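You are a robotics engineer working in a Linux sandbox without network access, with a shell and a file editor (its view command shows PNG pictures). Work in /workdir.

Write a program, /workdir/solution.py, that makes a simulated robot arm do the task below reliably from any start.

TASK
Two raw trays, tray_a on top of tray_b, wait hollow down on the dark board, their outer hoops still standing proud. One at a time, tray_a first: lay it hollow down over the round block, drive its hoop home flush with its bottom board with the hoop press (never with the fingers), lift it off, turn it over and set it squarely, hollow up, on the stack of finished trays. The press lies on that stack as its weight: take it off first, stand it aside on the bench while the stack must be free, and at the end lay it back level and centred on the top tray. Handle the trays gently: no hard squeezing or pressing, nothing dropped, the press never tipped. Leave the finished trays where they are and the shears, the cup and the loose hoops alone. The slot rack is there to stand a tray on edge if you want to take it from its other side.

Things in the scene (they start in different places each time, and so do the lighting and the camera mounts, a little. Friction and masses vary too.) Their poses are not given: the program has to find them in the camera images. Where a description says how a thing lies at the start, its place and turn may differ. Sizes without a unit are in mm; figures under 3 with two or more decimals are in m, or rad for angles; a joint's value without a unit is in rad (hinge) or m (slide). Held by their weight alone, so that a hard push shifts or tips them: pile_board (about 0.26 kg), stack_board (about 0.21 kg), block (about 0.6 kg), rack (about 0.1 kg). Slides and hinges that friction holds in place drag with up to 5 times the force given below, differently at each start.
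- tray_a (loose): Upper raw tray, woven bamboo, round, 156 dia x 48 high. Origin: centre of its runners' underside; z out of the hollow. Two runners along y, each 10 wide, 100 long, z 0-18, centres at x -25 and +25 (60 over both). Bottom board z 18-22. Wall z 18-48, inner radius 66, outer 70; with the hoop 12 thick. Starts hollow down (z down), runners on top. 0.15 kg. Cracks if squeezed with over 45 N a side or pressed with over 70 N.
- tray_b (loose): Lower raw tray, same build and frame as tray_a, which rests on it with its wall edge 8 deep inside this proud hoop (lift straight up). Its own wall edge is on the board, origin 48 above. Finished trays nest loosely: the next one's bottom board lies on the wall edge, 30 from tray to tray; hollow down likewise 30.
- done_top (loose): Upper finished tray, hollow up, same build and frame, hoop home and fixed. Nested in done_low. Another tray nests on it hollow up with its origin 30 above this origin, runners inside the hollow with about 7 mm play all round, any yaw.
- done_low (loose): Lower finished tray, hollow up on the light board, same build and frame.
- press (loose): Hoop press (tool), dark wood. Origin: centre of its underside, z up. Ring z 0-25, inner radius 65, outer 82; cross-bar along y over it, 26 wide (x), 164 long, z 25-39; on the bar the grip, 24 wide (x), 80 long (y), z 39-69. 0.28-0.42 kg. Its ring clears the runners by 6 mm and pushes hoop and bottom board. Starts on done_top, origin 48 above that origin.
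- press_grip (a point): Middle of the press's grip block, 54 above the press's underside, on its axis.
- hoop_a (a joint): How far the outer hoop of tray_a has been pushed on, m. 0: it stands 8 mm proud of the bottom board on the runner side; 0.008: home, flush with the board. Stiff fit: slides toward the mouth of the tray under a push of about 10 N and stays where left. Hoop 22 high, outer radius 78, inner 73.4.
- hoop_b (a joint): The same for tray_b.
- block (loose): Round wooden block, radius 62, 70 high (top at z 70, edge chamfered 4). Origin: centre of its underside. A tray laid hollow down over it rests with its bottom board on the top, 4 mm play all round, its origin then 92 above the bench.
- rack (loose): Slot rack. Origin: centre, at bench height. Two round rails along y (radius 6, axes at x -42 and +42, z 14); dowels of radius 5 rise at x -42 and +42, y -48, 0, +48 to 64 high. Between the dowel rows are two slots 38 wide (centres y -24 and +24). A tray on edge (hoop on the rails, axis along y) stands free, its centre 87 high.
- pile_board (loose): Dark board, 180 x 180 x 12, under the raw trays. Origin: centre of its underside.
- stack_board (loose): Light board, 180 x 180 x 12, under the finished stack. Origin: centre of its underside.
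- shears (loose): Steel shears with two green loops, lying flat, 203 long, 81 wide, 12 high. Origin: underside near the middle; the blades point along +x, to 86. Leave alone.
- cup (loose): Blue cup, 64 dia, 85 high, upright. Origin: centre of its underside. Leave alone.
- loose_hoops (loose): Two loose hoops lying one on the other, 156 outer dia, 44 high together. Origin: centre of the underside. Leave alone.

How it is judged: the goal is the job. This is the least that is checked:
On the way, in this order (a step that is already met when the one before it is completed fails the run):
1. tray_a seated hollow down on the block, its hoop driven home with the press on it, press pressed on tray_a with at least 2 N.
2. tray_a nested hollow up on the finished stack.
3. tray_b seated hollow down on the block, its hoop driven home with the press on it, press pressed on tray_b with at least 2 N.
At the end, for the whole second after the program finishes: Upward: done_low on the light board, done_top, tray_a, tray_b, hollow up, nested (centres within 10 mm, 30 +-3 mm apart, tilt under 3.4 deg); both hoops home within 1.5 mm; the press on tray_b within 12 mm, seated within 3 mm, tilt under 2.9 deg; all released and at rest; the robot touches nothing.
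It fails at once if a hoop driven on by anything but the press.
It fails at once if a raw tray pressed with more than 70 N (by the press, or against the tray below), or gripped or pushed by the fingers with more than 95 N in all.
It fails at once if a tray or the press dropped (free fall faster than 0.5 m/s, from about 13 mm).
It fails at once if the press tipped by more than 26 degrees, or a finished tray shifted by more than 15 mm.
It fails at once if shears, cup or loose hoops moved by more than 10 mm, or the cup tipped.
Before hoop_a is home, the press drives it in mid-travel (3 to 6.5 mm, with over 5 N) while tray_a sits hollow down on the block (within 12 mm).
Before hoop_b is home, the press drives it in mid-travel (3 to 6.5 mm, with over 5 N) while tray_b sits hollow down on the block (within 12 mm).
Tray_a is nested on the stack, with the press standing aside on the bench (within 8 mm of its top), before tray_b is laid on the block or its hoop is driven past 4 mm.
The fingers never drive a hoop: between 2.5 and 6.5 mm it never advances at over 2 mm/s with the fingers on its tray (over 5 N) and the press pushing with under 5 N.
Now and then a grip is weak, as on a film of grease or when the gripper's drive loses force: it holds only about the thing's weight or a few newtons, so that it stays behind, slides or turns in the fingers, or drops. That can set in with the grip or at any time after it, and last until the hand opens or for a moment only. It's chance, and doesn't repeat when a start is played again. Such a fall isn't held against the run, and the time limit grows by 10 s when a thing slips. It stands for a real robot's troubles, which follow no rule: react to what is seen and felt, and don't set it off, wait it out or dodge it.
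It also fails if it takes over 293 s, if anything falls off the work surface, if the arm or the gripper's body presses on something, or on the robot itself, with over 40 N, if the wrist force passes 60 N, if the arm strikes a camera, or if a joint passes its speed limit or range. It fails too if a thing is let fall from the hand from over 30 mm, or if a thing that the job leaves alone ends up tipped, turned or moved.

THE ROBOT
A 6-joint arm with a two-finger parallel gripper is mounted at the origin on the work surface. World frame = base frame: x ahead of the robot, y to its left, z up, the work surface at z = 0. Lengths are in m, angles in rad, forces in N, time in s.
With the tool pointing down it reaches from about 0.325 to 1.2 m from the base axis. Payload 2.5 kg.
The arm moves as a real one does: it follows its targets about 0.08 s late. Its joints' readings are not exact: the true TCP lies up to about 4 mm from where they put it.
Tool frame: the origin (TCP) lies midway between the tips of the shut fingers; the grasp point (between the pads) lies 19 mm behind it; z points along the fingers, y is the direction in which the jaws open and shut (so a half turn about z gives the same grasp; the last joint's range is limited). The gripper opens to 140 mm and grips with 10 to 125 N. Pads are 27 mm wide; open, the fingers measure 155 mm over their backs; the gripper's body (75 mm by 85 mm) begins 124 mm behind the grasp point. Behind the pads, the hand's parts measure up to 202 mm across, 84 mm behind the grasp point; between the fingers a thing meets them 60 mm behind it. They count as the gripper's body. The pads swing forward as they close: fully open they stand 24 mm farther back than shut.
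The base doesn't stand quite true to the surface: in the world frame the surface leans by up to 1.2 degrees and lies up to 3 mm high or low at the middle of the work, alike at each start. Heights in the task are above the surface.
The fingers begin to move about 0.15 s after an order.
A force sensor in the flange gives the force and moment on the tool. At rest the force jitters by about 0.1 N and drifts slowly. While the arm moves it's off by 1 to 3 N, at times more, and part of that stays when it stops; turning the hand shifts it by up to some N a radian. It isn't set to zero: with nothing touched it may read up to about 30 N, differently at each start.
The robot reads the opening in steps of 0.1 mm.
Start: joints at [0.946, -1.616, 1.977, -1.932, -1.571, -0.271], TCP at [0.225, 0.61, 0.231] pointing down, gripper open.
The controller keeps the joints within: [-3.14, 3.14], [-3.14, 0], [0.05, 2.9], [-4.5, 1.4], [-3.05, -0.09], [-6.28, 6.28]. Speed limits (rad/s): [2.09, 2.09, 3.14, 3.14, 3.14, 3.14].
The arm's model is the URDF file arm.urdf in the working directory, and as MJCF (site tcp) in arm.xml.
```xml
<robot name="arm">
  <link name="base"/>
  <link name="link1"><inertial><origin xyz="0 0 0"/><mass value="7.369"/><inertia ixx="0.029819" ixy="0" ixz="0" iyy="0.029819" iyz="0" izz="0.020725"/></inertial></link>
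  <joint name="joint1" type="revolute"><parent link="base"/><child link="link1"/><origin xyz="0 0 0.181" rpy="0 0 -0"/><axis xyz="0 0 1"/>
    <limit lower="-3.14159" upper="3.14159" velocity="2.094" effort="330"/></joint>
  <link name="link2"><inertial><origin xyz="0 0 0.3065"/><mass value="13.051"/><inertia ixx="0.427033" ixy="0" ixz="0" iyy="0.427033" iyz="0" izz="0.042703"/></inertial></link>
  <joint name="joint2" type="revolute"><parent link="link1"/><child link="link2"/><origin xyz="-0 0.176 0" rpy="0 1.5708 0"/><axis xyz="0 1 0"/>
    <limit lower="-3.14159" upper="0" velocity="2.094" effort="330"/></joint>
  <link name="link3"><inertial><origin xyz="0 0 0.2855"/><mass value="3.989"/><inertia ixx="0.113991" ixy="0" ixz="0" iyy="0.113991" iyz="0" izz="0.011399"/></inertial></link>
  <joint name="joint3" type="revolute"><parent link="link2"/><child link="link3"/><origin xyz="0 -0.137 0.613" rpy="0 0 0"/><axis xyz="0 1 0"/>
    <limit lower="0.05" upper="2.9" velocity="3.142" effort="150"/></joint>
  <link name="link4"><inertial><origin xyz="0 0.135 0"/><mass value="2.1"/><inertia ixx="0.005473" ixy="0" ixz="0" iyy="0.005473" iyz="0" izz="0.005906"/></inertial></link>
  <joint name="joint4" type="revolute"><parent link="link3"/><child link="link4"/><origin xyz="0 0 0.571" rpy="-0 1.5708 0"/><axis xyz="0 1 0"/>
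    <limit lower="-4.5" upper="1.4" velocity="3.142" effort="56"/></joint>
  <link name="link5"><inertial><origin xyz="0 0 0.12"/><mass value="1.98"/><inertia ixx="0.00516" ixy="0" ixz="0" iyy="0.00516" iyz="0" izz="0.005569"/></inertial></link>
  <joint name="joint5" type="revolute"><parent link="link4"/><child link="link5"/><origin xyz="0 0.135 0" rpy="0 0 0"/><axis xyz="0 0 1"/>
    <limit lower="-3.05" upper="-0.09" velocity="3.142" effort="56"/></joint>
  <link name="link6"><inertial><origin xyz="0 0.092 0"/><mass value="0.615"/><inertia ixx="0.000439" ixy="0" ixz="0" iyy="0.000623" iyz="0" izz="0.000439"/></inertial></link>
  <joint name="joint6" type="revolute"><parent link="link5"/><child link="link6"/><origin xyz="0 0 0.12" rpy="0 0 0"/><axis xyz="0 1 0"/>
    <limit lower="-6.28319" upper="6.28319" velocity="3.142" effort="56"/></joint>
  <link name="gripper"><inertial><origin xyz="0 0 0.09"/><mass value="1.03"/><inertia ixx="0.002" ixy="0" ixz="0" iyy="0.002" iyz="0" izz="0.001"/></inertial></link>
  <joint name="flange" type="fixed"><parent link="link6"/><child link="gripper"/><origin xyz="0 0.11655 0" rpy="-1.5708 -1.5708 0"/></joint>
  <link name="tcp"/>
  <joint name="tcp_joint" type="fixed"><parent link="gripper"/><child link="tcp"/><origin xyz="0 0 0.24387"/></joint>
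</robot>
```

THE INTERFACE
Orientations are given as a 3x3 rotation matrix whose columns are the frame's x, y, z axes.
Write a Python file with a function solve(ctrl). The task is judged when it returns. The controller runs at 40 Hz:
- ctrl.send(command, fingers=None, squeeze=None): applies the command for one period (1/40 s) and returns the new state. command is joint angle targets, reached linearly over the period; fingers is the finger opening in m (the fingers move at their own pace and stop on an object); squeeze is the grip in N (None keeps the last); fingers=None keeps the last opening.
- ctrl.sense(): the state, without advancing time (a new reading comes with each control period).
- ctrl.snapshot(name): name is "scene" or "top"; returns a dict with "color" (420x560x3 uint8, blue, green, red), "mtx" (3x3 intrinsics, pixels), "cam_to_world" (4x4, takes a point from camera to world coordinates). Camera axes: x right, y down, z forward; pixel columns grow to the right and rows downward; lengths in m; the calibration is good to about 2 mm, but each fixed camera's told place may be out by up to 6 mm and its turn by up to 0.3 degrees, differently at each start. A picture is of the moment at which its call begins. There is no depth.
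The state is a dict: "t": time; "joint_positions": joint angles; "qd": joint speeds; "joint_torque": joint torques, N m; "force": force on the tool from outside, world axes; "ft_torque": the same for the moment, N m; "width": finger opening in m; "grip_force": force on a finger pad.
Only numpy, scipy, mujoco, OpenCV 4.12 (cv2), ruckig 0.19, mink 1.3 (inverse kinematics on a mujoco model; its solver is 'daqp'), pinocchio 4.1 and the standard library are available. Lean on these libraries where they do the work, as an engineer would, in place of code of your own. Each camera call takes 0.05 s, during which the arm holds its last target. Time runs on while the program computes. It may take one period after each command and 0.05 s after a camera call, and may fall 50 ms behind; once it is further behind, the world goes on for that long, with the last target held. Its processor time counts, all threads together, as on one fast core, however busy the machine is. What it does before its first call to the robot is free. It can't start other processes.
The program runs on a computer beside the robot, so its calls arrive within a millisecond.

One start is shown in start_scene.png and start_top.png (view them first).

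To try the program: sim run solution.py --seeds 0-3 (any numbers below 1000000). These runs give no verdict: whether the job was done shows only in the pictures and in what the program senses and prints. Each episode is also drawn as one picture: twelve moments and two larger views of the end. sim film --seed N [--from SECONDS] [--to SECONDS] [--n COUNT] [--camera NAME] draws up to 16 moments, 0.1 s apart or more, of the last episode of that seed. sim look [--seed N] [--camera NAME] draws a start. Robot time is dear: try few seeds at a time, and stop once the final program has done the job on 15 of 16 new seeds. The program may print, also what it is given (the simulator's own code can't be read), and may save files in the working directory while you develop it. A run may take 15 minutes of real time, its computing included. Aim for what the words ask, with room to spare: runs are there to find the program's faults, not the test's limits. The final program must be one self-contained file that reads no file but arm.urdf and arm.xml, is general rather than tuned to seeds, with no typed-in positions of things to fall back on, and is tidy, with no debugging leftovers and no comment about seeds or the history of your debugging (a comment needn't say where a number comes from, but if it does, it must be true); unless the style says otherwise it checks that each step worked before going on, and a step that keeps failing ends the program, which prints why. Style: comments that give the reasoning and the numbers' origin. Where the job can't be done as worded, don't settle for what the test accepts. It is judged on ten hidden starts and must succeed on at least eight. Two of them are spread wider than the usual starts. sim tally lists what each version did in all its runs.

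View /workdir/start_scene.png

View /workdir/start_top.png

```bash
cd /workdir; ls -la; cat arm.xml; sim --help; sim run --help; sim film --help; sim look --help; nproc; python3 -V
```

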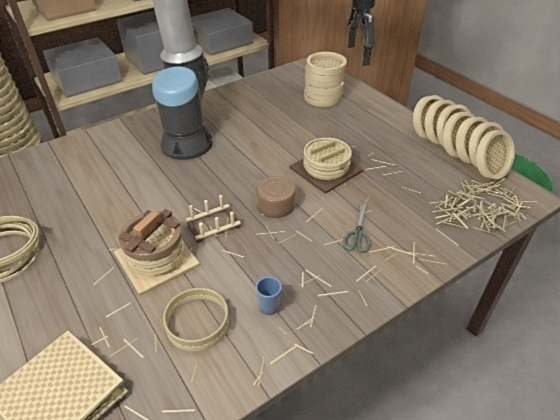

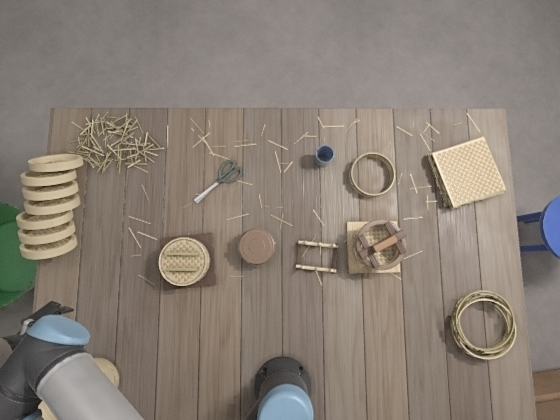

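```text
total 680
drwxr-xr-x  3 agent agent   4096 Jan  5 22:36 .
drwxr-xr-x 23 root  root    4096 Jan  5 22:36 ..
-rw-r--r--  1 agent agent   2862 Jan  1  1970 arm.urdf
-rw-r--r--  1 agent agent   1916 Jan  1  1970 arm.xml
drwxr-xr-x  2 agent agent   4096 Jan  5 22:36 pics
-rw-r--r--  1 agent agent 364633 Jan  1  1970 start_scene.png
-rw-r--r--  1 agent agent 304242 Jan  1  1970 start_top.png
<mujoco model="arm">
  <compiler angle="radian" eulerseq="XYZ"/>
  <worldbody>
    <body name="link1" pos="0 0 0.181" euler="0 0 -0">
      <joint name="joint1" axis="0 0 1" range="-3.14159 3.14159" armature="7.39"/>
      <inertial pos="0 0 0" mass="7.369" fullinertia="0.029819 0.029819 0.020725 0 0 0"/>
      <body name="link2" pos="-0 0.176 0" euler="0 1.5708 0">
        <joint name="joint2" axis="0 1 0" range="-3.14159 0" armature="7.4"/>
        <inertial pos="0 0 0.3065" mass="13.051" fullinertia="0.427033 0.427033 0.042703 0 0 0"/>
        <body name="link3" pos="0 -0.137 0.613" euler="0 0 0">
          <joint name="joint3" axis="0 1 0" range="0.05 2.9" armature="2.78"/>
          <inertial pos="0 0 0.2855" mass="3.989" fullinertia="0.113991 0.113991 0.011399 0 0 0"/>
          <body name="link4" pos="0 0 0.571" euler="-0 1.5708 0">
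            <joint name="joint4" axis="0 1 0" range="-4.5 1.4" armature="0.849"/>
            <inertial pos="0 0.135 0" mass="2.1" fullinertia="0.005473 0.005473 0.005906 0 0 0"/>
            <body name="link5" pos="0 0.135 0" euler="0 0 0">
              <joint name="joint5" axis="0 0 1" range="-3.05 -0.09" armature="0.84"/>
              <inertial pos="0 0 0.12" mass="1.98" fullinertia="0.00516 0.00516 0.005569 0 0 0"/>
              <body name="link6" pos="0 0 0.12" euler="0 0 0">
                <joint name="joint6" axis="0 1 0" range="-6.28319 6.28319" armature="0.833"/>
                <inertial pos="0 0.092 0" mass="0.615" fullinertia="0.000439 0.000623 0.000439 0 0 0"/>
                <body name="gripper" pos="0 0.11655 0" euler="-1.5708 -1.5708 0">
                  <inertial pos="0 0 0.090" mass="1.03" diaginertia="0.002 0.002 0.001"/>
                  <site name="tcp" pos="0 0 0.24387"/>
                </body>
              </body>
            </body>
          </body>
        </body>
      </body>
    </body>
  </worldbody>
</mujoco>usage: sim [-h] {run,look,film,tally} ...

positional arguments:
  {run,look,film,tally}

options:
  -h, --help            show this help message and exit
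usage: sim run [-h] [--seeds SEEDS] [--film] program

positional arguments:
  program

options:
  -h, --help     show this help message and exit
  --seeds SEEDS
  --film
usage: sim film [-h] [--seed SEED] [--from START] [--to STOP] [--n N]
                [--camera CAMERA]

options:
  -h, --help       show this help message and exit
  --seed SEED
  --from START
  --to STOP
  --n N
  --camera CAMERA
usage: sim look [-h] [--seed SEED] [--camera CAMERA]

options:
  -h, --help       show this help message and exit
  --seed SEED
  --camera CAMERA
4
Python 3.13.15
```

```bash
cd /workdir; mkdir -p dev data; cat > dev/grab.py <<'E'
import numpy as np, pickle, time, os
def solve(ctrl):
    s=ctrl.sense()
    d={n:[ctrl.snapshot(n) for i in range(4)] for n in('scene','top')}
    k=len(os.listdir('/workdir/data'))
    h=int(abs(d['top'][0]['cam_to_world'][0,3])*1e7)
    pickle.dump(d,open(f'/workdir/data/s_{h}.pkl','wb'))
    print(h,s)
    for n in d: print(d[n][0]['mtx'],d[n][0]['cam_to_world'])
E
time sim run dev/grab.py --seeds 0-1; sim look --seed 2; ls pics data; sim tally
```

```text
seed 0: ran (1.7 s)
  peaks (forces smoothed over 0.04 s; joint_speed as a share of its limit): {'wrist_N': 0.03, 'joint_speed': 0.0}
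  printed:
    4034493 {'t': 0.0, 'joint_positions': array([ 0.94598695, -1.61630697,  1.97742459, -1.93189516, -1.57079968,
           -0.27103367]), 'qd': array([ 0.00079834, -0.00031765, -0.00101284, -0.00083759, -0.00018241,
            0.00014148]), 'joint_torque': array([ 4.47330737e-01, -3.99267317e+01, -4.46964755e+01, -4.29187756e+00,
            3.12252808e-02,  1.27731384e-02]), 'force': array([ 2.38756377,  4.39585145, -7.35073638]), 'ft_torque': array([ 0.1087109 , -0.14036977, -0.04766964]), 'grip_force': 0.0, 'width': 0.13999999999999999}
    [[469.62938893   0.         276.80148892]
     [  0.         469.62938893 211.63172669]
     [  0.           0.           1.        ]] [[ 0.54695192  0.58512804 -0.59872262  1.34686247]
     [ 0.83715997 -0.38450887  0.38899371 -0.50297273]
     [-0.00260303 -0.71398747 -0.70015364  1.02100829]
     [ 0.          0.          0.          1.        ]]
    [[355.07042991   0.         282.70021825]
     [  0.         355.07042991 209.26816571]
     [  0.           0.           1.        ]] [[-0.00739743 -0.98870399  0.14969872  0.40344935]
     [-0.99986584  0.00512541 -0.0155574   0.00904617]
     [ 0.01461439 -0.14979372 -0.98860926  1.23499203]
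     [ 0.          0.          0.          1.        ]]
seed 1: ran (1.7 s)
  peaks (forces smoothed over 0.04 s; joint_speed as a share of its limit): {'wrist_N': 0.03, 'joint_speed': 0.0}
  printed:
    3857559 {'t': 0.0, 'joint_positions': array([ 0.94600266, -1.61629258,  1.97740269, -1.93191079, -1.57079525,
           -0.27099213]), 'qd': array([-9.58845811e-05,  3.12717813e-04, -8.22118576e-04, -3.53216559e-04,
            2.30594547e-03,  1.26979487e-03]), 'joint_torque': array([ 4.54230647e-01, -3.99684554e+01, -4.46807275e+01, -4.28715230e+00,
            6.63856883e-02,  2.96760316e-02]), 'force': array([ 0.60128126, -4.3283327 , -1.89920043]), 'ft_torque': array([-0.03867496,  0.02205489, -0.04811886]), 'grip_force': 0.0, 'width': 0.13999999999999999}
    [[469.62938893   0.         276.80148892]
     [  0.         469.62938893 211.63172669]
     [  0.           0.           1.        ]] [[ 0.56402731  0.56317762 -0.60390741  1.34999829]
     [ 0.8257528  -0.38259538  0.41443104 -0.52487631]
     [ 0.0023461  -0.73242866 -0.68083975  0.98293782]
     [ 0.          0.          0.          1.        ]]
    [[355.07042991   0.         282.70021825]
     [  0.         355.07042991 209.26816571]
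     [  0.           0.           1.        ]] [[-0.01999451 -0.9871513   0.15853244  0.385756  ]
     [-0.99976082  0.01833534 -0.01192171  0.0198867 ]
     [ 0.00886179 -0.15873289 -0.98728179  1.25575657]
     [ 0.          0.          0.          1.        ]]
2 run
picture: /workdir/pics/look_1.png
data:
s_3857559.pkl
s_4034493.pkl

pics:
look_1.png
version 1, dev/grab.py: 2 runs, on seeds 0-1; peak wrist force 0 N, highest fall 0 mm, largest shift of a thing to be left alone 0 mm
The program as it stands hasn't run.

real	0m5.779s
user	0m0.041s
sys	0m0.004s
```

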